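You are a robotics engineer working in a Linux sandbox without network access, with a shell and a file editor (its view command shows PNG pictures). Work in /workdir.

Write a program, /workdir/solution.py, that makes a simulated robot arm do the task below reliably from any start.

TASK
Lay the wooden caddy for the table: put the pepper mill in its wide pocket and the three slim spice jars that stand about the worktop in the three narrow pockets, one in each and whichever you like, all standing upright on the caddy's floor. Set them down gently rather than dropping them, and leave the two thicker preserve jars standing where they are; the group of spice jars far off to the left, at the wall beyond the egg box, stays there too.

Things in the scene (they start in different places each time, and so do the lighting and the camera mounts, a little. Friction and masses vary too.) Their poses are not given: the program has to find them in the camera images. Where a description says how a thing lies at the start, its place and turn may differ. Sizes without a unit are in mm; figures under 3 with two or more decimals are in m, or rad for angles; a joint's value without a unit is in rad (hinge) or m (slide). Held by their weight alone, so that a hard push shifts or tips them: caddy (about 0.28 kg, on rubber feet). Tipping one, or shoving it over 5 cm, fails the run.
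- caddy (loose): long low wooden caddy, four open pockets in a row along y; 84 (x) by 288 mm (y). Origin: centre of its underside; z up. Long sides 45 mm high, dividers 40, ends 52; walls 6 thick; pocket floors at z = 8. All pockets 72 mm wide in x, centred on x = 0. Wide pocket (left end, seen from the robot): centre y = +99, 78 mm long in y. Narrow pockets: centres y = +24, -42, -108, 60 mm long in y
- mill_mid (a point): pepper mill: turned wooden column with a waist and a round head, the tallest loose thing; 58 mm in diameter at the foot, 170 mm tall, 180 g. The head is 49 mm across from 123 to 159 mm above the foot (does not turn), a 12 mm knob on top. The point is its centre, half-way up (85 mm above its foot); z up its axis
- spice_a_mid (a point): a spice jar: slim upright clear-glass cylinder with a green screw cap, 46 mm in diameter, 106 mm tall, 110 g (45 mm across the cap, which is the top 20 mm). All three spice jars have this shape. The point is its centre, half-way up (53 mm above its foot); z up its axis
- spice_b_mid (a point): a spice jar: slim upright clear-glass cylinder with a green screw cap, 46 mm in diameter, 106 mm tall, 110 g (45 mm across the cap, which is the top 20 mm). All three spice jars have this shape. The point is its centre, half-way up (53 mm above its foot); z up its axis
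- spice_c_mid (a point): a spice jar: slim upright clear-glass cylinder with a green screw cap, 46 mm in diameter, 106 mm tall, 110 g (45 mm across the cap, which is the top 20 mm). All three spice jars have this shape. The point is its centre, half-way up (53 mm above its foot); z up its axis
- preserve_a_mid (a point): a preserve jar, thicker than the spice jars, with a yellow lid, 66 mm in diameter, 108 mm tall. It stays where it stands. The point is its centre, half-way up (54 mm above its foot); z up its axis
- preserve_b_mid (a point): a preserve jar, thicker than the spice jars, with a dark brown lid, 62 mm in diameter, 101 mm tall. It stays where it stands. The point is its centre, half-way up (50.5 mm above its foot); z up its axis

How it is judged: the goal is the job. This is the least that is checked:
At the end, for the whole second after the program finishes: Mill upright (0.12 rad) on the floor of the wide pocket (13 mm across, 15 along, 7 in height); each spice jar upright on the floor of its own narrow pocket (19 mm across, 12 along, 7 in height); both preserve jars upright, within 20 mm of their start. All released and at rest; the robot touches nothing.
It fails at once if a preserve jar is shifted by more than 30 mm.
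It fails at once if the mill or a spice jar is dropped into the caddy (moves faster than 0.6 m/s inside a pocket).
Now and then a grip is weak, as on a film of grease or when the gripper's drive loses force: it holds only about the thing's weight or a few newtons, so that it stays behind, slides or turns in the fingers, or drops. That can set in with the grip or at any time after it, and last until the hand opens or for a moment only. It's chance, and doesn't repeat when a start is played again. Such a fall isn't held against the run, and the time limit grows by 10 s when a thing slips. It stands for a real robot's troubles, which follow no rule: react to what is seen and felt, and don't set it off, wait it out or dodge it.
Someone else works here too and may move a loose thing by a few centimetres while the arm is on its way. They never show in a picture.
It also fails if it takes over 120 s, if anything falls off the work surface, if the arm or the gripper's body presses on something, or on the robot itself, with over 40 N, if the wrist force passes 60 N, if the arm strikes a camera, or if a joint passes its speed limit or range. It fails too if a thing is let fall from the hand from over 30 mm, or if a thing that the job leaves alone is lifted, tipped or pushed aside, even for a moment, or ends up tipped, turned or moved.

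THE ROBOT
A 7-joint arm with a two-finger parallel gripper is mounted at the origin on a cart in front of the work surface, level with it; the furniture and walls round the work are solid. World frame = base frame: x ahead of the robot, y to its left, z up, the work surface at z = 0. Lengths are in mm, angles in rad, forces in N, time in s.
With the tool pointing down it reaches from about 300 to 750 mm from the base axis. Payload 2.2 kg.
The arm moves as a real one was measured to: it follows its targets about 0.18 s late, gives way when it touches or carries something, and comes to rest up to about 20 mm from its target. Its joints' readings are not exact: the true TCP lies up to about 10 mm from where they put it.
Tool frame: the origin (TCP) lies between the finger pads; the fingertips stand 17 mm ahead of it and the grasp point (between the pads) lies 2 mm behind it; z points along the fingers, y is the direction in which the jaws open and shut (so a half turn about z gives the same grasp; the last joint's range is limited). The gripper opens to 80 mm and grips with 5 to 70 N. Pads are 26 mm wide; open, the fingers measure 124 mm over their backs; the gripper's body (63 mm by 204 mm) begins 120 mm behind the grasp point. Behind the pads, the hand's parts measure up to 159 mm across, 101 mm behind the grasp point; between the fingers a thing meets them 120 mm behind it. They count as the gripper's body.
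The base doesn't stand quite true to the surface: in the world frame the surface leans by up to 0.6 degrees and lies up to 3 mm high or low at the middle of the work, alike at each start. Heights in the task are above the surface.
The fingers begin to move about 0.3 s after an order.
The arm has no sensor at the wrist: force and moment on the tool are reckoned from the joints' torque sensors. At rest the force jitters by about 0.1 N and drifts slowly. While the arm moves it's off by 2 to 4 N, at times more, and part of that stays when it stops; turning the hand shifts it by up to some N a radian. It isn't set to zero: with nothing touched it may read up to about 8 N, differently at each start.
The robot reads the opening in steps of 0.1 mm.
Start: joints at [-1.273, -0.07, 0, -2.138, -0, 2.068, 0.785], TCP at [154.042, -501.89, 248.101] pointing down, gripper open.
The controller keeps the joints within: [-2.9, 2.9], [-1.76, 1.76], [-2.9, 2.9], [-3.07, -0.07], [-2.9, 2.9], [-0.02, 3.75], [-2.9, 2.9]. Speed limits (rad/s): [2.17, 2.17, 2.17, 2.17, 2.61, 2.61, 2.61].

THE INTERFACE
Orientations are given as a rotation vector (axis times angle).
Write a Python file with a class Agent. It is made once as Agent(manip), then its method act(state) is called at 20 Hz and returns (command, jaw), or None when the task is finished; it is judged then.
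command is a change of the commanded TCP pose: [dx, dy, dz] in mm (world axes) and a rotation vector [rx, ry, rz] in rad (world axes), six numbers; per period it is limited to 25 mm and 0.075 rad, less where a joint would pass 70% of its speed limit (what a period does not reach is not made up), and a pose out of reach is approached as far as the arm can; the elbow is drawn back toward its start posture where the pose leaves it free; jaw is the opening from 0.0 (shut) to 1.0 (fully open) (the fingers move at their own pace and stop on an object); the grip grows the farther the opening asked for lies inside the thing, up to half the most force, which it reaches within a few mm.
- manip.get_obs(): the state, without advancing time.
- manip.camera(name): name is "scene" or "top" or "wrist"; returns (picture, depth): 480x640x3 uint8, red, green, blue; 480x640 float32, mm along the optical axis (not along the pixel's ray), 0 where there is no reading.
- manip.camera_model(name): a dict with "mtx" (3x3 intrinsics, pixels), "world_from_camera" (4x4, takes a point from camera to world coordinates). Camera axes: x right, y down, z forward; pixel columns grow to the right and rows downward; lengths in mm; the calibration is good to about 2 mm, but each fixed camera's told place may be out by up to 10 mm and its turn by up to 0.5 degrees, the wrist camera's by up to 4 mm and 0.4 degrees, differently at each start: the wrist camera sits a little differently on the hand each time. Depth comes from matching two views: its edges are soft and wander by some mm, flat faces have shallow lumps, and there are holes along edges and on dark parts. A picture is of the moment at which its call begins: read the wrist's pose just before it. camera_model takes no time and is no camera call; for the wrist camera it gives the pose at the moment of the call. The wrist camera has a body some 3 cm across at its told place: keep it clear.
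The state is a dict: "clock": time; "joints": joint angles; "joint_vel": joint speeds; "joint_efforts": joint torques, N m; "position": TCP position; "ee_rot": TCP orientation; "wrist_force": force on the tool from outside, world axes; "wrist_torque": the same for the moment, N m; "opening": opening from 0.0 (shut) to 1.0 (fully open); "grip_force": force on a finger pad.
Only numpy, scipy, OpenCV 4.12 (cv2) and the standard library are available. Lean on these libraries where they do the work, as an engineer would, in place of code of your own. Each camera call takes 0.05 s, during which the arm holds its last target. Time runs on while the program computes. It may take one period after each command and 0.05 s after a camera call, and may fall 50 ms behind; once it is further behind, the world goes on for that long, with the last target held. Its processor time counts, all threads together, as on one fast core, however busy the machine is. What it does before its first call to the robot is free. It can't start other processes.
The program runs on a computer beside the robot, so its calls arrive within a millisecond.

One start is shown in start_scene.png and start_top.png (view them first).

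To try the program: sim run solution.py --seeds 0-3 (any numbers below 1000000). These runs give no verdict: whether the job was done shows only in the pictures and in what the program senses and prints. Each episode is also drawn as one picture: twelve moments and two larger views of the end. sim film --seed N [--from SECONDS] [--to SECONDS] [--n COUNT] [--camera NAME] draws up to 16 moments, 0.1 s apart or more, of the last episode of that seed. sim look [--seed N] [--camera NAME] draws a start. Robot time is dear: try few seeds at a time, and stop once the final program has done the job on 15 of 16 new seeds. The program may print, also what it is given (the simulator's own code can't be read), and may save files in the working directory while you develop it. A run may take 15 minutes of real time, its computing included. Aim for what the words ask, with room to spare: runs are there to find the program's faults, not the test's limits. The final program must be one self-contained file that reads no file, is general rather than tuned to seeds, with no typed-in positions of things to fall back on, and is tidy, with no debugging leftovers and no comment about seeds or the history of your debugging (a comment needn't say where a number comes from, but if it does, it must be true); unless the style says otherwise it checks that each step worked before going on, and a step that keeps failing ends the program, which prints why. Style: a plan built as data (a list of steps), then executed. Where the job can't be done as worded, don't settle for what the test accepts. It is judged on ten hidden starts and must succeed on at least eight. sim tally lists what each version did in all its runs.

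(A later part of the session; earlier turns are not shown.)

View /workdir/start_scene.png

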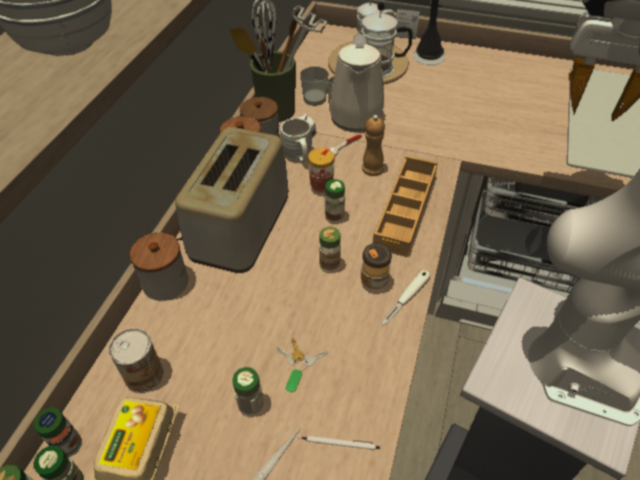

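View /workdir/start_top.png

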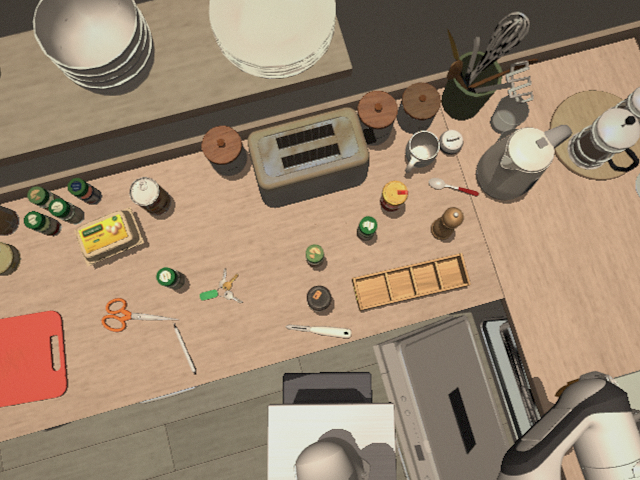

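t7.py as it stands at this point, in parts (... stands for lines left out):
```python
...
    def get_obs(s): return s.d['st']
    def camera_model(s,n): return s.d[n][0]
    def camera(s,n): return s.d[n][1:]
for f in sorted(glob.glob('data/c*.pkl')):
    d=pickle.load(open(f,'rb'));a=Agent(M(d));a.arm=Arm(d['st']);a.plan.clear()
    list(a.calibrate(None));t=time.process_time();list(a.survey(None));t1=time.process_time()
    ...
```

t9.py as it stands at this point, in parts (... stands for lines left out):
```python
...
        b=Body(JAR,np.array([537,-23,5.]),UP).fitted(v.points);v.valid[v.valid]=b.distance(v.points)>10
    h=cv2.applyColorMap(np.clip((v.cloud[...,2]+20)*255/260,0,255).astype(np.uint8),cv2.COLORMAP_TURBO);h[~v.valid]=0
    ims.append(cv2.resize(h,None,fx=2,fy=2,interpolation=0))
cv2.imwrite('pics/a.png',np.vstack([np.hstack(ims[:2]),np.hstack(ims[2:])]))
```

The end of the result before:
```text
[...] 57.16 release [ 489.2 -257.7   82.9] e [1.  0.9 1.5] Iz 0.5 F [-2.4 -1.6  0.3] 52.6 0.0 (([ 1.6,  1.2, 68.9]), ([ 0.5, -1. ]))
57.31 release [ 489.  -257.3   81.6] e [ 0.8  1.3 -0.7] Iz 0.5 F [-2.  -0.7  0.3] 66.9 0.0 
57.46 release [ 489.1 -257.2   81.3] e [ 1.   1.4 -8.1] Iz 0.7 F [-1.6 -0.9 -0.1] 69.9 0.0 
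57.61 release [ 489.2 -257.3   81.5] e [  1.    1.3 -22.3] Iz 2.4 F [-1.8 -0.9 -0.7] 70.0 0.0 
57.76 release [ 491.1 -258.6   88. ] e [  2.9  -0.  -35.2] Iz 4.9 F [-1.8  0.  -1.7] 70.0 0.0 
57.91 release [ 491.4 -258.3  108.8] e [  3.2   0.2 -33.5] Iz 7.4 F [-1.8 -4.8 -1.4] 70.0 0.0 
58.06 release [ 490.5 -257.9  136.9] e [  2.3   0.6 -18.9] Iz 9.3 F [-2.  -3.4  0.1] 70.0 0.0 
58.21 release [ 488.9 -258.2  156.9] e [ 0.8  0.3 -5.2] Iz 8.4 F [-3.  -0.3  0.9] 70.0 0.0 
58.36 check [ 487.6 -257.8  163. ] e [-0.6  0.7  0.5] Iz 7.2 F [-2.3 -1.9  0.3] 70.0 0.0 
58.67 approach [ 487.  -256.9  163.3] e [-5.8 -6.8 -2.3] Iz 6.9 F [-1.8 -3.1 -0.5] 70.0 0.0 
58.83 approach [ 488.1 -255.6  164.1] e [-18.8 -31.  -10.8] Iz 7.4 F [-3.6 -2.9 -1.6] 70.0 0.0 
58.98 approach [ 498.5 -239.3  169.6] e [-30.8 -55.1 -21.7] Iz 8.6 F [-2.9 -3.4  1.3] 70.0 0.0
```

```bash
cd /workdir; python3 - <<'E'
s=open('solution.py').read()
def rep(a,b):
    global s
    assert s.count(a)==1,(s.count(a),a)
    s=s.replace(a,b)
def between(a,b,new):
    global s
    i=s.index(a);j=s.index(b,i) if b else len(s)
    s=s[:i]+new+s[j:]

rep('''    def __init__(self, name, profile, grip_heights):
        self.name, self.grip_heights = name, grip_heights
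''','''    def __init__(self, name, profile, grips_standing, grips_fallen):
        self.name, self.grips_standing, self.grips_fallen = name, grips_standing, grips_fallen
''')
between('JAR = Kind(','class Body','''JAR = Kind("spice jar", [(22.6, 0), (22.6, 72), (21.6, 84), (22, 86), (22, 106)],
           grips_standing=(72, 88), grips_fallen=(68, 84, 52))
MILL = Kind("pepper mill", [(29, 0), (29, 10), (27, 20), (27.5, 39), (22.5, 57), (18.7, 78),
                            (21, 102), (24, 116), (23, 124), (24.3, 141), (19, 152), (13, 157),
                            (5, 159), (6, 164), (4, 170)],
            grips_standing=(139,), grips_fallen=(115, 135))


''')
rep('''    @property
    def lean(self):
        return angle_between(self.axis, UP)
''','''    @property
    def top(self):
        return self.at(self.kind.height)

    @property
    def lean(self):
        return angle_between(self.axis, UP)

    @property
    def standing(self):
        return self.lean < 0.2
''')
rep('''    def green(self):''','''    def worktop(self, place):
        """The height of the worktop around a place."""
        points = self.points
        points = points[(abs(points[:, 2]) < 25) & (np.hypot(*(points - place)[:, :2].T) < 130)]
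        return np.percentile(points[:, 2], 35) if len(points) > 50 else 0.0

    def above_worktop(self, place):
        points = self.points
        return points[points[:, 2] > self.worktop(place) + 14]

    def bare_points(self):
        """The points of the worktop on which nothing lies, be it ever so flat."""
        picture = np.ascontiguousarray(self.picture)
        plain = cv2.absdiff(picture, cv2.medianBlur(picture, 21)).max(axis=2) < 28
        return self.cloud[self.valid & plain & (abs(self.cloud[..., 2]) < 9)]

    def green(self):''')
rep('''def find_caddy(points''','''def find_tilted(kind, points, green_points, tolerance):
    """The body, leaning or lying, that best explains a heap of points, and the share explained."""
    sample = thinned(points, 400)
    axes = [np.array([np.sin(lean) * np.cos(way), np.sin(lean) * np.sin(way), np.cos(lean)])
            for lean in (0.4, 0.8, 1.25, 1.57, 1.85) for way in np.arange(0, 2 * np.pi, np.pi / 8)]
    guesses = []
    for axis in axes:
        along = sample @ axis
        end = np.percentile(along, 99) - along.mean()
        beneath = -0.75 * kind.radius * (UP - axis[2] * axis)
        guesses.append(Body(kind, sample.mean(axis=0) + beneath + (end - kind.height) * axis, axis))
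    guesses.sort(key=lambda body: np.minimum(abs(body.distance(sample)), 12).sum())
    fits = [fit for fit in (guess.fitted(points, (20, 3 * tolerance)) for guess in guesses[:6]) if fit]
    if not fits:
        return None, 0.0
    body = min(fits, key=lambda body: np.minimum(abs(body.distance(sample)), 3 * tolerance).sum())
    cap = green_points[abs(body.distance(green_points)) < 8]
    if kind is JAR and len(cap) > 5 and np.median((cap - body.foot) @ body.axis) < kind.height / 2:
        body = Body(kind, body.top, -body.axis)
    return body, np.mean(abs(body.distance(sample)) < tolerance)


def find_caddy(points''')
rep('''def body_discs(body):
    return np.array([(*body.at(h), body.kind.radius) for h in (0, body.kind.height / 2)])''',
'''def body_discs(body):
    return np.array([(*body.at(h), body.kind.radius) for h in np.linspace(0, body.kind.height, 3)])


def backed_off(pose, body):
    """The pose moved back along the fingers until their tips are clear of the body."""
    direction = orientation(pose).apply(UP)
    if angle_between(direction, -body.axis) < 0.3:
        distance = (body.top - pose[:3]) @ body.axis + FINGERTIP + 12
    else:
        distance = 70
    return shifted(pose, -max(distance, 20) * direction)''')
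rep('''    def solve(self, poses, joints=None):''','''    def solve(self, poses):''')
rep('''self.joints if joints is None else joints, []''','''self.joints, []''')
rep('''    def move(self, waypoints''','''    def reaches(self, pose):
        """Whether the arm gets from here to the pose within its joints' ranges."""
        path = self.solve(np.linspace(self.reference, pose, 16))
        return (np.all((path[-8:] > JOINT_LOW + 0.1) & (path[-8:] < JOINT_HIGH - 0.1))
                and path[-1, 3] < -0.7 and np.linalg.norm(forward(path[-1])[1] - pose[:3]) < 3)

    def move(self, waypoints''')
rep('''        self.shelf, self.shelf_height = None, np.inf
''','''        self.shelf, self.shelf_height = None, np.inf
        self.bare = np.zeros(self.SHAPE, bool)
''')
rep('''    def remove(self, body):
        self.points, self.layers = self.points[body.distance(self.points) > 10], None
''','''    def remove(self, body):
        self.points, self.layers = self.points[body.distance(self.points) > 10], None

    def without(self, body):
        rest = copy.copy(self)
        rest.remove(body)
        return rest

    def heights(self):
        heights = np.zeros(self.SHAPE)
        heights[self.cells(self.points)] = self.points[:, 2]
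        return heights

    def note_bare(self, points):
        seen = self.footprint(points)
        self.bare = ndimage.convolve(np.float32(seen), np.ones((3, 3))) > 6

    def bare_spots(self, radius):
        """Places in easy reach with that much bare worktop round them."""
        room = self.distance_from(~self.bare)[::4, ::4]
        spots = self.CORNER + self.CELL * (4 * np.argwhere(room > radius) + 0.5)
        distance = np.hypot(*spots.T)
        return spots[(distance > REACH[0] + 60) & (distance < REACH[1] - 110)]
''')
rep('''            heights = np.zeros(self.SHAPE)
            heights[self.cells(self.points)] = self.points[:, 2]
            self.layers''','''            heights = self.heights()
            self.layers''')
rep("from collections import","import copy\nfrom collections import")

between('Step = namedtuple',None,'''Step = namedtuple("Step", "action task", defaults=[None])
TRANSFER = ("approach", "grasp", "lift", "carry", "insert", "release", "check")
STAND_UP = ("approach", "grasp", "lift", "put_down", "release")
LOOK_AGAIN = [Step("withdraw"), Step("survey")]
MAX_FAILURES = 4


class Task:
    """One thing to be moved, with the pocket that it goes to if there is one."""

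    def __init__(self, body, pocket=None):
        self.body, self.pocket = body, pocket


class Agent:
    def __init__(self, manip):
        self.manip, self.arm = manip, None
        self.camera_correction = np.zeros(3)
        self.obstacles, self.scenery, self.caddy = Obstacles(), None, None
        # The thing in the hand, in the tool frame: as it sits now, and as it was gripped.
        self.held, self.gripped = None, None
        self.picked_at, self.last_look = None, 0.0
        self.plan = deque([Step("calibrate"), Step("survey")])
        self.program = self.execute()

    def act(self, state):
        self.arm = self.arm or Arm(state)
        self.arm.sense(state)
        try:
            next(self.program)
        except StopIteration:
            return None
        return self.arm.command()

    def execute(self):
        failures = Counter()
        while self.plan:
            step = self.plan.popleft()
            try:
                yield from getattr(self, step.action)(step.task)
            except StepFailed as failure:
                print(f"{self.arm.clock:.1f} s: {step.action} failed: {failure}")
                failures[step.action] += 1
                if failures[step.action] >= MAX_FAILURES:
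                    print(f"Giving up: {step.action} keeps failing.")
                    return
                self.plan = deque([Step("free_hand")] + LOOK_AGAIN)
            else:
                if step.action == "check":
                    failures.clear()
        print(f"{self.arm.clock:.1f} s: the mill and the three jars stand in their pockets.")

    # ---- looking

    def look(self, stride=2):
        """A wrist picture without the fingers; the arm's readings are of the same moment."""
        arm = self.arm
        arm.sense(self.manip.get_obs())
        view = View(self.manip, "wrist", stride, arm.matrix @ self.camera_correction)
        view.valid &= ~arm.hand_covers(view.cloud.reshape(-1, 3)).reshape(view.valid.shape)
        self.last_look = arm.clock
        return view

    def locate(self, task):
        """Find the task's thing again and map what is around it; returns how far it has moved."""
        view, old = self.look(), task.body
        points = view.above_worktop(old.foot)
        if old.standing:
            guesses = [body for body in find_standing(view) if body.kind is old.kind
                       and np.linalg.norm((body.top - old.top)[:2]) < 65]
            guess = min(guesses, key=lambda body: np.linalg.norm(body.top - old.top), default=None)
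            body = guess and guess.fitted(points)
        else:
            body = old.fitted(points, (24, 10, 4))
        if body and len(body.near(points, 2.5)) < 0.7 * len(body.near(points, 8)):
            body, explained = find_tilted(old.kind, body.near(points, 20),
                                          view.cloud[view.valid & view.green()], 2.5)
            body = body if explained > 0.6 else None
        if body is None:
            raise StepFailed(f"the {old.kind.name} is not where it was")
        task.body = body
        self.obstacles.update(view)
        self.obstacles.remove(body)
        return np.linalg.norm(body.top - old.top)

    def find_fallen(self, view, kinds, known):
        """A thing of one of the kinds among what was not there at first and is not a known body."""
        points = view.points
        new = ((points[:, 2] > self.scenery[self.obstacles.cells(points)] + 22)
               & (points[:, 2] < 180) & (np.hypot(*points[:, :2].T) < REACH[1] + 50))
        new[new] = np.min([body.distance(points[new]) for body in known]
                          + [self.caddy.distance(points[new]) + 4], axis=0) > 12
        mask = np.zeros_like(view.valid)
        mask[view.valid] = new
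        green = view.cloud[view.valid & view.green()]
        finds = [find_tilted(kind, view.cloud[blob], green, 5.0)
                 for blob in blobs(mask, 150) for kind in kinds]
        body, explained = max(finds, key=lambda find: find[1], default=(None, 0.0))
        return body if explained > 0.6 else None

    def held_in_world(self):
        return self.held.to_world(self.arm.position, self.arm.matrix)

    def measure_held(self, view):
        """Update where the thing sits in the fingers."""
        arm, kind = self.arm, self.held.kind
        if arm.opening < 6:
            self.held = None
            raise StepFailed(f"the {kind.name} has fallen from the hand")
        points = (view.above_worktop(arm.position) - arm.position) @ arm.matrix
        points = points[np.linalg.norm(points, axis=1) < kind.height + 30]
        sample = thinned(points, 500)
        turns = Rotation.from_rotvec([[0, a, 0] for a in (0, -0.3, 0.3, -0.6, 0.6)]).as_matrix()
        guess = max((self.held.to_world(-slide * arm.matrix[2], turn)
                     for turn in turns for slide in (0, 8, 16, 26)),
                    key=lambda body: len(body.near(sample, 5)))
        fits = [fit for fit in (self.held.fitted(points, (8, 3)), guess.fitted(points, (8, 3))) if fit]
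        if not fits:
            raise StepFailed(f"the {kind.name} is not seen in the hand")
        self.held = max(fits, key=lambda body: len(body.near(points, 1.5)))

    def watch_held(self):
        """Keep track of the thing in the hand while the arm moves."""
        if self.arm.clock - self.last_look > 0.29 or self.arm.opening < 6:
            self.measure_held(self.look(stride=4))

    def watch_grip(self):
        """Fail if the grip has gone weak or the thing has slid or turned in it."""
        name = self.held.kind.name
        self.watch_held()
        if self.arm.grip < 15:
            raise StepFailed(f"the grip on the {name} has gone weak")
        height = -self.gripped.foot @ self.gripped.axis
        if (self.arm.opening < 30 or angle_between(self.held.axis, self.gripped.axis) > 0.2
                or np.linalg.norm(self.held.at(height) - self.gripped.at(height)) > 7):
            raise StepFailed(f"the {name} is slipping in the hand")

    def locate_caddy(self):
        """Measure the held thing and the caddy in one picture, and map what is around."""
        view = self.look()
        self.measure_held(view)
        view.valid[view.valid] = self.held_in_world().distance(view.points) > 6
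        caddy, explained = find_caddy(view.points, self.caddy)[0].fitted(view.points)
        if explained < 0.5:
            raise StepFailed("the caddy is not where it was")
        self.caddy = caddy
        self.obstacles.update(view)

    # ---- choosing poses

    def cheapest(self, poses, cost, problem):
        """The index of the cheapest of the poses that the arm can take."""
        for index in np.argsort(cost)[:40]:
            if cost[index] < 1000 and self.arm.reaches(poses[index]):
                return index
        raise StepFailed(problem)

    def yaws_at(self, place, step):
        """The yaws open to the hand at a place, among them the nearest to the present one."""
        yaws = yaw_middle(place) + np.arange(-YAW_RANGE, YAW_RANGE, step)
        return np.r_[yaws, np.clip(self.arm.reference[5], yaws[0], yaws[-1])]

    def grasps(self, body):
        """Poses round the body, with a cost for each that leaves the surroundings aside."""
        poses, costs = [], []
        if body.lean < 0.9:
            tilt = np.zeros(2) if body.standing else turn_onto(UP, body.axis)[:2]
            for rank, height in enumerate(body.kind.grips_standing):
                for yaw in self.yaws_at(body.foot, 0.15):
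                    poses.append(np.r_[body.at(height), tilt, yaw])
                    costs.append(0.5 * rank + 0.3 * abs(yaw - self.caddy.angles[2] - np.pi / 2))
        else:
            # The hand leans towards the thing's top now, so it need lean less to stand it up.
            across = unit(np.cross(UP, body.axis))
            for rank, height in enumerate(body.kind.grips_fallen):
                for tilt in (0.3, 0.52, 0.75):
                    direction = Rotation.from_rotvec(tilt * across).apply(-UP)
                    for side in (across, -across):
                        matrix = np.column_stack([np.cross(side, direction), side, direction])
                        poses.append(pose_from(body.at(height) + 8 * UP, matrix))
                        costs.append(0.5 * rank - 8 * tilt + 2 * (matrix[2, 0] < 0))
        poses = np.array(poses)
        return poses, np.array(costs) + 0.4 * abs(poses[:, 5] - self.arm.reference[5])

    def choose_grasp(self, body):
        poses, cost = self.grasps(body)
        obstacles, discs = self.obstacles.without(body), hand_discs(WORK_OPENING)
        ready = np.array([backed_off(pose, body) for pose in poses])
        cost += np.maximum(obstacles.risk(poses, discs), obstacles.risk(ready, discs))
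        return poses[self.cheapest(poses, cost, f"the hand cannot get round the {body.kind.name}")]

    def standing_pose(self, foot, yaw):
        """The tool pose that holds the thing upright with its foot at that point."""
        pose = np.r_[0.0, 0, 0, 0, 0, yaw]
        pose[3:5] = turn_onto(orientation(pose).apply(self.held.axis), self.caddy.matrix[:, 2])[:2]
        pose[:3] = foot - orientation(pose).apply(self.held.foot)
        return pose

    def placing_yaw(self, pocket):
        """Jaws across the caddy, or as near to that as the things around allow."""
        floor = self.caddy.floor(pocket)
        turns = np.array([0, -0.25, 0.25, -0.5, 0.5])
        yaws = self.caddy.angles[2] + np.r_[np.pi / 2 + turns, -np.pi / 2 + turns]
        poses = np.array([self.standing_pose(floor, yaw) for yaw in yaws])
        cost = (self.obstacles.risk(poses, hand_discs(WORK_OPENING))
                + np.r_[2 * abs(turns), 2 * abs(turns) + 2]
                + 0.8 * abs(yaws - self.arm.reference[5]) * (abs(yaws - self.arm.reference[5]) < 1)
                + 1e4 * (abs(yaws - yaw_middle(floor)) > YAW_RANGE))
        return yaws[cost.argmin()]

    def choose_spot(self):
        """A pose that stands the held thing on a free piece of worktop nearby."""
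        foot = self.held_in_world().foot
        spots = self.obstacles.bare_spots(self.held.kind.radius + 14)
        if self.picked_at is not None:
            spots = np.vstack([spots, self.picked_at])
        away = np.hypot(*(spots - foot[:2]).T)
        nearest = np.argsort(away)[:150]
        shapes = np.array([self.standing_pose(np.zeros(3), yaw) for yaw in self.yaws_at(foot, 0.4)])
        poses = (np.pad(spots[nearest], ((0, 0), (0, 4)))[:, None] + shapes).reshape(-1, 6)
        # A leaning hand is best held towards the robot.
        outward = poses[:, :2] / np.hypot(*poses[:, :2].T)[:, None]
        cost = (np.repeat(away[nearest], len(shapes)) / 120
                + abs(poses[:, 5] - self.arm.reference[5])
                - 2 * np.sum(orientation(poses).apply(UP)[:, :2] * outward, axis=1)
                + self.obstacles.risk(poses, self.loaded_discs(WORK_OPENING)))
        return poses[self.cheapest(poses, cost, "there is no free spot to stand the thing on")]

    def loaded_discs(self, opening):
        return np.vstack([hand_discs(opening), body_discs(self.held)])

    # ---- the steps

    def calibrate(self, _):
        """Correct the wrist camera's told place by where it sees the two fingers."""
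        arm = self.arm
        points = (View(self.manip, "wrist", 2).points - arm.position) @ arm.matrix
        points = points[(points[:, 2] > -55) & (points[:, 2] < -20) & (abs(points[:, 1]) < 70)]
        middles = []
        for finger in (points[points[:, 1] > 0], points[points[:, 1] < 0]):
            if len(finger) < 100:
                raise StepFailed("the wrist camera does not see the fingers")
            x = np.percentile(finger[:, 0], [2, 90]).mean()
            middles.append([x, np.median(finger[abs(finger[:, 0] - x) < 6, 1]), 0])
        self.camera_correction = -np.mean(middles, axis=0)
        yield

    def survey(self, _):
        """See from above what is still to do, and plan it."""
        view = View(self.manip, "top", 1)
        view.level()
        view.valid[view.valid] = ~self.arm.covers(view.points)
        self.obstacles.update(view)
        self.obstacles.note_bare(view.bare_points())
        caddy, seen = find_caddy(view.points, self.caddy)
        if seen < (0.25 if self.caddy is None else 0.08):
            raise StepFailed("the caddy is not to be seen")
        self.caddy = caddy
        standing = find_standing(view)
        if self.scenery is None:
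            self.obstacles.note_shelf(view.points)
            self.note_scenery(standing)

        loose, tasks = list(standing), []
        empty = []
        for pocket in POCKETS:
            rest = [body for body in loose if not caddy.holds(pocket, body, (9, 9, 15))]
            if len(rest) == len(loose):
                empty.append(pocket)
            loose = rest
        loose.sort(key=lambda body: np.linalg.norm(body.foot - caddy.origin))
        missing = []
        for pocket in empty:
            index = next((i for i, body in enumerate(loose) if body.kind is pocket.kind), None)
            if index is None:
                missing.append(pocket.kind)
            else:
                tasks.append(Task(loose.pop(index), pocket))

        if missing:
            fallen = self.find_fallen(view, set(missing), standing)
            if fallen is None:
                raise StepFailed(f"a {missing[0].name} is nowhere to be seen")
            task = Task(fallen)
            self.plan.extend([Step(action, task) for action in STAND_UP] + LOOK_AGAIN)
        elif tasks:
            self.plan.extend([Step(action, task) for task in tasks for action in TRANSFER] + LOOK_AGAIN)
        yield

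    def note_scenery(self, bodies):
        """Remember the heights of all that stays where it is."""
        scenery = copy.copy(self.obstacles)
        scenery.points = scenery.points[self.caddy.distance(scenery.points) > 12]
        for body in bodies:
            scenery.remove(body)
        self.scenery = ndimage.maximum_filter(scenery.heights(), 5)

    def approach(self, task):
        """Go to above the thing, until it is seen right below the hand."""
        arm = self.arm
        arm.jaw = WORK_OPENING
        for _ in range(4):
            body = task.body
            if body.standing:
                # The map is rough as yet, so this only settles from which side to look.
                poses, cost = self.grasps(body)
                cost += self.obstacles.without(body).risk(poses, hand_discs(WORK_OPENING))
                above = np.r_[body.top + 60 * UP, 0, 0, poses[cost.argmin(), 5]]
            else:
                middle = body.at(body.kind.height / 2)
                yaw = np.clip(self.choose_grasp(body)[5], *self.yaws_at(middle, 0.15)[[0, -2]])
                above = np.r_[middle + 150 * UP, 0, 0, yaw]
            route = self.obstacles.route(arm.reference, above, hand_discs(WORK_OPENING))
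            yield from arm.move(route, 330)
            yield from arm.wait(0.2)
            if self.locate(task) < 30:
                return
        raise StepFailed(f"the {task.body.kind.name} does not stay in one place")

    def grasp(self, task):
        """Line the fingers up before the thing and again round it, then grip."""
        arm, kind = self.arm, task.body.kind
        pose = self.choose_grasp(task.body)
        height = (pose[:3] - task.body.foot) @ task.body.axis
        offset = shifted(pose, -task.body.at(height))

        def around():
            return shifted(offset, task.body.at(height))

        def before():
            return backed_off(around(), task.body)

        if np.linalg.norm(pose[3:] - arm.reference[3:]) > 0.25:
            route = self.obstacles.route(arm.reference, before(), hand_discs(WORK_OPENING))
        else:
            route = [np.r_[before()[:2], arm.reference[2], pose[3:]]]
        yield from arm.move(route + [before()], 140)
        for goal, tolerance in ((before, 4.0), (around, 3.0)):
            for _ in range(4):
                if np.linalg.norm(goal() - arm.reference) > 1:
                    yield from arm.move([goal()], 90, max_force=10)
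                yield from arm.settle(tolerance - 1)
                if self.locate(task) > 12 and goal is around:
                    raise StepFailed(f"the {kind.name} has moved")
                error = arm.error(goal())
                if np.hypot(*error[:2]) < tolerance and abs(error[2]) < 5:
                    break
            else:
                raise StepFailed(f"the hand does not line up with the {kind.name}")
        arm.jaw, arm.integrating = 0.0, np.zeros(6)
        yield from arm.wait(1.2, lambda: arm.grip > 28)
        yield from arm.wait(0.1)
        arm.integrating = np.ones(6)
        self.held = task.body.to_tool(arm.position, arm.matrix)
        in_caddy = np.all(abs(self.caddy.local(task.body.foot)[:2]) < (42, 144))
        self.picked_at = task.body.foot[:2] if task.body.standing and not in_caddy else None
        self.measure_held(self.look())
        self.gripped = self.held
        self.watch_grip()

    def lift(self, _):
        """Raise the thing a little and see that it comes along."""
        arm = self.arm
        yield from arm.move([shifted(arm.reference, 18 * UP)], 60, self.watch_grip)
        yield from arm.wait(0.15)
        self.measure_held(self.look())
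        self.watch_grip()

    def carry(self, task):
        """Bring the thing to above its pocket, wherever the caddy is by then."""
        arm = self.arm
        for _ in range(4):
            foot = self.caddy.floor(task.pocket, CADDY_HEIGHT + 15)
            above = self.standing_pose(foot, self.placing_yaw(task.pocket))
            route = self.obstacles.route(arm.reference, above, self.loaded_discs(arm.opening))
            yield from arm.move(route, 220, self.watch_grip)
            yield from arm.wait(0.2)
            self.locate_caddy()
            if np.linalg.norm(self.caddy.floor(task.pocket, CADDY_HEIGHT + 15) - foot) < 30:
                return
        raise StepFailed("the caddy does not stay in one place")

    def insert(self, task):
        """Line the foot up with the pocket just above the rim, then lower it to the floor."""
        arm, yaw = self.arm, self.placing_yaw(task.pocket)

        def pose_at(height):
            return self.standing_pose(self.caddy.floor(task.pocket, height), yaw)

        def foot_error():
            return self.caddy.local(self.held_in_world().foot) - [0, task.pocket.y, POCKET_FLOOR]

        ready = CADDY_HEIGHT - POCKET_FLOOR + 10
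        route = [np.r_[pose_at(ready)[:2], arm.reference[2], pose_at(ready)[3:]], pose_at(ready)]
        for _ in range(5):
            yield from arm.move(route, 130, self.watch_held, max_force=12)
            yield from arm.settle(1.8)
            self.locate_caddy()
            if np.all(np.abs(foot_error()[:2]) < 2.8):
                break
            route = [pose_at(ready)]
        else:
            raise StepFailed("the thing does not line up with its pocket")
        yield from arm.move([pose_at(6)], 60, max_force=8)
        yield from self.touch_down(6)
        self.measure_held(self.look())
        if foot_error()[2] > 6:
            raise StepFailed("the thing did not get down to the pocket's floor")

    def put_down(self, _):
        """Stand the held thing upright on the worktop."""
        arm = self.arm
        body = self.held_in_world()
        yaw = arm.reference[5]
        if not (body.standing and self.picked_at is not None
                and np.linalg.norm(body.foot[:2] - self.picked_at) < 12):
            above = shifted(self.choose_spot(), 25 * UP)
            rise = 0.0 if body.standing else max(above[2] + 10 - arm.reference[2], 0)
            route = self.obstacles.route(arm.reference, above, self.loaded_discs(arm.opening), rise)
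            yield from arm.move(route + [above], 180, self.watch_held)
            yield from arm.settle(3.0)
            yaw = above[5]
        view = self.look()
        self.measure_held(view)
        foot = self.held_in_world().foot
        ground = view.worktop(foot)
        if foot[2] > ground + 8 or self.held_in_world().lean > 0.1:
            yield from arm.move([self.standing_pose(np.r_[foot[:2], ground + 6], yaw)], 80, max_force=8)
        if foot[2] > ground + 2:
            yield from self.touch_down(min(foot[2] - ground, 6))
            self.measure_held(self.look())
        if self.held_in_world().foot[2] > ground + 10:
            raise StepFailed("the thing did not get down to the worktop")

    def touch_down(self, gap):
        """Lower slowly until the thing's foot, about that gap above the ground, is felt to land."""
        arm = self.arm
        yield from arm.wait(0.15)
        force, lowest = arm.force[2], arm.reference[2] - gap - 10
        arm.integrating[2] = 0
        while arm.force[2] - force < 3.0 and arm.reference[2] > lowest:
            arm.reference = shifted(arm.reference, -20 * PERIOD * UP)
            yield
        arm.reference = np.r_[arm.reference[:2], max(arm.reference[2], arm.position[2] - 2),
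                              arm.reference[3:]]
        yield from arm.wait(0.15)
        arm.integrating[2] = 1

    def release(self, _):
        """Open the hand and take it off the thing."""
        arm = self.arm
        body = self.held_in_world()
        arm.jaw, arm.integrating = WORK_OPENING, np.zeros(6)
        yield from arm.wait(1.4, lambda: arm.opening > WORK_OPENING - 4)
        self.held, arm.integrating = None, np.ones(6)
        if arm.opening < WORK_OPENING - 8:
            raise StepFailed("the hand does not open")
        yield from arm.move([shifted(backed_off(arm.reference, body), 12 * UP)], 130)
        yield from arm.wait(0.15)
        self.obstacles.update(self.look())

    def check(self, task):
        """See that the thing stands in its pocket by itself."""
        kind = task.body.kind
        body = Body(kind, self.caddy.floor(task.pocket), UP).fitted(self.look().points)
        if body is None or not self.caddy.holds(task.pocket, body, (4, 4, 6)):
            raise StepFailed(f"the {kind.name} does not stand in its pocket")
        yield

    def free_hand(self, _):
        """Stop, and leave the hand empty, open and clear of things."""
        arm = self.arm
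        arm.integrating = np.ones(6)
        arm.stop()
        yield from arm.wait(0.15)
        if self.held and arm.opening >= 6:
            view = self.look()
            self.measure_held(view)
            body = self.held_in_world()
            lowest = min(body.foot[2], body.top[2]) - body.kind.radius * np.sin(body.lean)
            if body.standing or lowest > view.worktop(body.foot) + 10:
                yield from self.put_down(None)
            yield from self.release(None)
        elif arm.position[2] < 240:
            yield from arm.move([shifted(arm.reference, -40 * arm.matrix[:, 2])], 130)
        self.held, arm.jaw = None, WORK_OPENING

    def withdraw(self, _):
        """Draw the arm back out of the top camera's view; from there, go on to the start pose."""
        arm = self.arm
        if np.hypot(*arm.reference[:2]) > REACH[0] + 20:
            position = np.r_[(REACH[0] + 10) * unit(arm.reference[:2]), 220]
        else:
            position = forward(arm.posture)[1]
        goal = np.r_[position, 0, 0, self.yaws_at(position, 0.15)[-1]]
        yield from arm.move(self.obstacles.route(arm.reference, goal, hand_discs(WORK_OPENING)), 330)
        yield from arm.wait(0.3)
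''')
open('solution.py','w').write(s)
E
cat > cap.py <<'E'
import numpy as np, pickle
class Agent:
    def __init__(s, m): s.m=m
    def act(s, st):
        d={'st':st}
        for n in ['top','wrist']: d[n]=(s.m.camera_model(n),)+tuple(s.m.camera(n))
        k=int(abs(d['top'][0]['world_from_camera'][0][3])*1000);print(k)
        pickle.dump(d,open('/workdir/data/cx_%d.pkl'%k,'wb'))
E
sim run cap.py --seeds 10-39 | grep -v peaks | tr -d '\n' | sed 's/ran (1.. s)  printed://g; s/  */ /g'; echo
cat > t10.py <<'E'
exec(open('t7.py').read().split('for f in')[0])
np.set_printoptions(precision=0,suppress=True,linewidth=200)
for n,f in enumerate(sorted(glob.glob('data/c*.pkl'))):
    d=pickle.load(open(f,'rb'));a=Agent(M(d));a.arm=Arm(d['st']);a.plan.clear()
    list(a.calibrate(None))
    try: list(a.survey(None))
    except StepFailed as e: print(f,e);continue
    if n==0:
        im=np.uint8(a.obstacles.bare)*100;im[a.scenery>0]=180
        for p in a.obstacles.bare_spots(37): im[a.obstacles.cells(p)]=255
        cv2.imwrite('pics/a.png',cv2.resize(im[::-1,::-1],None,fx=3,fy=3,interpolation=0))
    o=[]
    for t in [p.task for p in a.plan if p.action=='approach']:
        g=a.choose_grasp(t.body);a.obstacles.remove(t.body);a.held=t.body.to_tool(g[:3],orientation(g).as_matrix())
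        y=a.placing_yaw(t.pocket);p=a.standing_pose(a.caddy.floor(t.pocket),y);ab=shifted(p,67*UP)
        r=a.obstacles.route(shifted(g,18*UP),ab,a.loaded_discs(43))
        c=min(a.obstacles.clearance(np.linspace(r[i],r[i+1],40),a.loaded_discs(43)).min() for i in range(2))
        o.append('%s g%2.0f p%2.0f r%2.0f'%(t.body.foot[:2],a.obstacles.clearance(g[None],hand_discs(70))[0],a.obstacles.clearance(p[None],hand_discs(70))[0],c))
    print(f[8:14],a.caddy.origin[:2],'%.2f'%a.caddy.angles[2],len(o),' | '.join(o))
E
OMP_NUM_THREADS=1 python3 t10.py
```

View /workdir/pics/a.png

```text
seed 10: 338284seed 11: 323900seed 12: 327843seed 13: 348931seed 14: 324326seed 15: 330872seed 16: 319889seed 17: 343510seed 18: 320920seed 19: 332349seed 20: 355482seed 21: 347880seed 22: 348700seed 23: 331664seed 24: 345433seed 25: 329526seed 26: 324132seed 27: 338997seed 28: 318118seed 29: 350330seed 30: 312688seed 31: 321808seed 32: 343113seed 33: 349811seed 34: 345621seed 35: 343779seed 36: 320223seed 37: 355995seed 38: 332517seed 39: 33715130 run
351700 [532. 276.] -0.21 4 [521. -69.] g28 p40 r45 | [600. -82.] g47 p49 r43 | [ 606. -208.] g50 p49 r48 | [551.  19.] g49 p50 r50
336475 [475. 243.] -0.21 4 [601. -81.] g45 p45 r46 | [ 480. -127.] g50 p50 r45 | [ 604. -173.] g50 p49 r50 | [ 596. -373.] g50 p50 r50
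346480 [ 466. -198.] 0.21 4 [ 586. -351.] g50 p40 r48 | [635. -68.] g21 p50 r48 | [532. 426.] g50 p48 r49 | [ 660. -170.] g50 p50 r50
351221 [ 466. -306.] 0.05 4 [ 619. -347.] g50 p38 r50 | [ 621. -179.] g49 p49 r50 | [533. -31.] g40 p49 r48 | [602. -68.] g50 p50 r50
349457 [466. 198.] -0.21 4 [480. -15.] g50 p50 r48 | [603. -37.] g39 p50 r48 | [ 567. -160.] g28 p50 r45 | [ 547. -301.] g48 p50 r45
325335 [ 451. -219.] -0.10 4 [479.  29.] g49 p41 r47 | [545.  66.] g50 p50 r50 | [596. 297.] g50 p48 r47 | [ 586. -141.] g50 p50 r50
312688 [499. 291.] 0.05 4 [419. -15.] g50 p48 r50 | [555. -38.] g50 p48 r50 | [ 642. -218.] g43 p50 r46 | [ 569. -176.] g50 p50 r50
318118 [463. 240.] -0.21 4 [584.  80.] g50 p50 r49 | [ 691. -144.] g35 p48 r46 | [ 617. -241.] g50 p48 r44 | [ 508. -107.] g50 p50 r50
319889 [ 496. -333.] -0.05 4 [ 620. -243.] g46 p39 r50 | [485.  -3.] g50 p31 r50 | [486. 342.] g50 p48 r50 | [ 645. -134.] g49 p50 r45
320223 [508. 288.] -0.05 4 [422. -44.] g50 p47 r46 | [ 615. -120.] g44 p50 r46 | [ 659. -210.] g50 p38 r45 | [ 588. -303.] g50 p50 r46
320920 [ 481. -240.] -0.21 4 [ 555. -376.] g49 p46 r50 | [ 669. -231.] g46 p49 r44 | [460. 328.] g50 p48 r50 | [ 638. -129.] g50 p50 r50
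321808 [ 490. -255.] -0.05 4 [ 681. -171.] g42 p36 r48 | [513.  -6.] g50 p46 r46 | [433.  25.] g50 p48 r50 | [ 595. -345.] g50 p50 r50
323900 [481. 195.] -0.21 4 [596.  26.] g38 p50 r47 | [554. -65.] g46 p50 r50 | [ 535. -383.] g50 p50 r50 | [ 526. -169.] g50 p50 r46
324132 [412. 213.] 0.10 4 [484.  19.] g44 p48 r49 | [634. -39.] g25 p50 r50 | [ 563. -136.] g50 p48 r42 | [ 618. -291.] g50 p50 r48
324326 [ 523. -246.] 0.16 4 [ 647. -279.] g41 p40 r42 | [534. -18.] g49 p48 r49 | [438.  15.] g50 p50 r50 | [506. 378.] g50 p50 r50
327843 [ 481. -207.] -0.16 4 [ 610. -319.] g50 p37 r50 | [642. -95.] g21 p48 r47 | [430.  41.] g50 p49 r50 | [529. 374.] g50 p50 r50
329526 [508. 177.] -0.05 4 [536. -53.] g50 p48 r42 | [ 445. -196.] g50 p48 r47 | [ 552. -384.] g50 p50 r43 | [ 616. -257.] g50 p50 r47
330872 [544. 261.] -0.21 4 [619. -76.] g38 p42 r47 | [ 510. -112.] g50 p49 r43 | [ 622. -344.] g50 p50 r45 | [487.  18.] g50 p50 r37
331664 [547. 225.] -0.16 4 [594.   5.] g49 p42 r50 | [445.  -7.] g50 p39 r50 | [ 631. -156.] g29 p48 r46 | [ 599. -337.] g42 p50 r48
332349 [ 472. -189.] -0.21 4 [ 581. -269.] g50 p50 r45 | [ 649. -229.] g50 p48 r50 | [573.  19.] g49 p48 r46 | [ 592. -151.] g50 p50 r50
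332517 [436. 216.] 0.05 4 [552.  20.] g33 p47 r50 | [606. -60.] g50 p50 r48 | [ 619. -309.] g42 p49 r49 | [ 549. -232.] g50 p50 r50
337151 [ 511. -267.] -0.10 4 [ 678. -157.] g42 p33 r49 | [481. -60.] g50 p48 r50 | [604.  11.] g50 p18 r45 | [509. 407.] g50 p50 r50
338284 [526. 300.] -0.16 4 [606.  38.] g46 p49 r47 | [ 652. -153.] g46 p48 r50 | [ 641. -322.] g47 p49 r50 | [ 484. -147.] g50 p50 r50
338997 [ 463. -228.] -0.05 4 [558. -39.] g45 p39 r45 | [634. -68.] g50 p34 r50 | [441.  15.] g50 p49 r50 | [ 573. -280.] g50 p50 r43
343113 [ 463. -174.] -0.05 4 [ 603. -253.] g50 p44 r46 | [ 642. -115.] g50 p48 r50 | [494. 416.] g50 p49 r50 | [569.  68.] g48 p50 r50
343510 [448. 192.] -0.05 4 [ 472. -116.] g50 p41 r45 | [ 644. -172.] g49 p48 r50 | [ 609. -328.] g50 p50 r50 | [624. -82.] g42 p50 r49
343779 [ 511. -291.] 0.21 4 [ 624. -243.] g47 p41 r50 | [ 631. -321.] g50 p38 r50 | [436. -55.] g50 p50 r47 | [482. 361.] g50 p50 r46
345433 [ 499. -267.] 0.00 4 [ 619. -216.] g42 p39 r50 | [466.  37.] g45 p38 r39 | [486. 386.] g50 p43 r50 | [540.  85.] g50 p50 r50
345621 [520. 264.] 0.05 4 [454. -75.] g49 p44 r50 | [561. -93.] g49 p48 r50 | [ 611. -256.] g50 p48 r49 | [548.  52.] g50 p50 r50
347880 [478. 312.] -0.21 4 [454.  -7.] g46 p41 r50 | [ 664. -259.] g50 p50 r50 | [ 590. -295.] g50 p50 r49 | [549.  67.] g50 p50 r46
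348700 [ 436. -258.] 0.05 4 [ 621. -290.] g50 p39 r45 | [ 616. -127.] g45 p50 r47 | [572.  58.] g49 p50 r50 | [426. -47.] g50 p50 r49
348931 [ 463. -174.] -0.10 4 [ 631. -119.] g50 p40 r50 | [ 659. -287.] g45 p48 r46 | [608. 400.] g50 p48 r43 | [479.  44.] g50 p50 r50
349811 [ 511. -258.] -0.10 4 [ 633. -212.] g49 p36 r49 | [500. -13.] g50 p48 r45 | [481. 385.] g50 p48 r45 | [628. -68.] g50 p50 r49
350330 [496. 294.] -0.10 4 [553. -26.] g48 p48 r47 | [648. -88.] g33 p48 r42 | [ 564. -326.] g50 p49 r50 | [476.  56.] g50 p50 r50
355482 [ 436. -330.] 0.00 4 [ 652. -129.] g44 p39 r46 | [471. -32.] g50 p50 r50 | [493. 329.] g50 p48 r50 | [ 597. -370.] g50 p50 r50
355995 [ 490. -216.] 0.10 4 [ 654. -131.] g35 p38 r43 | [603. -44.] g50 p39 r50 | [438.  12.] g50 p49 r50 | [492. 399.] g50 p50 r50
```

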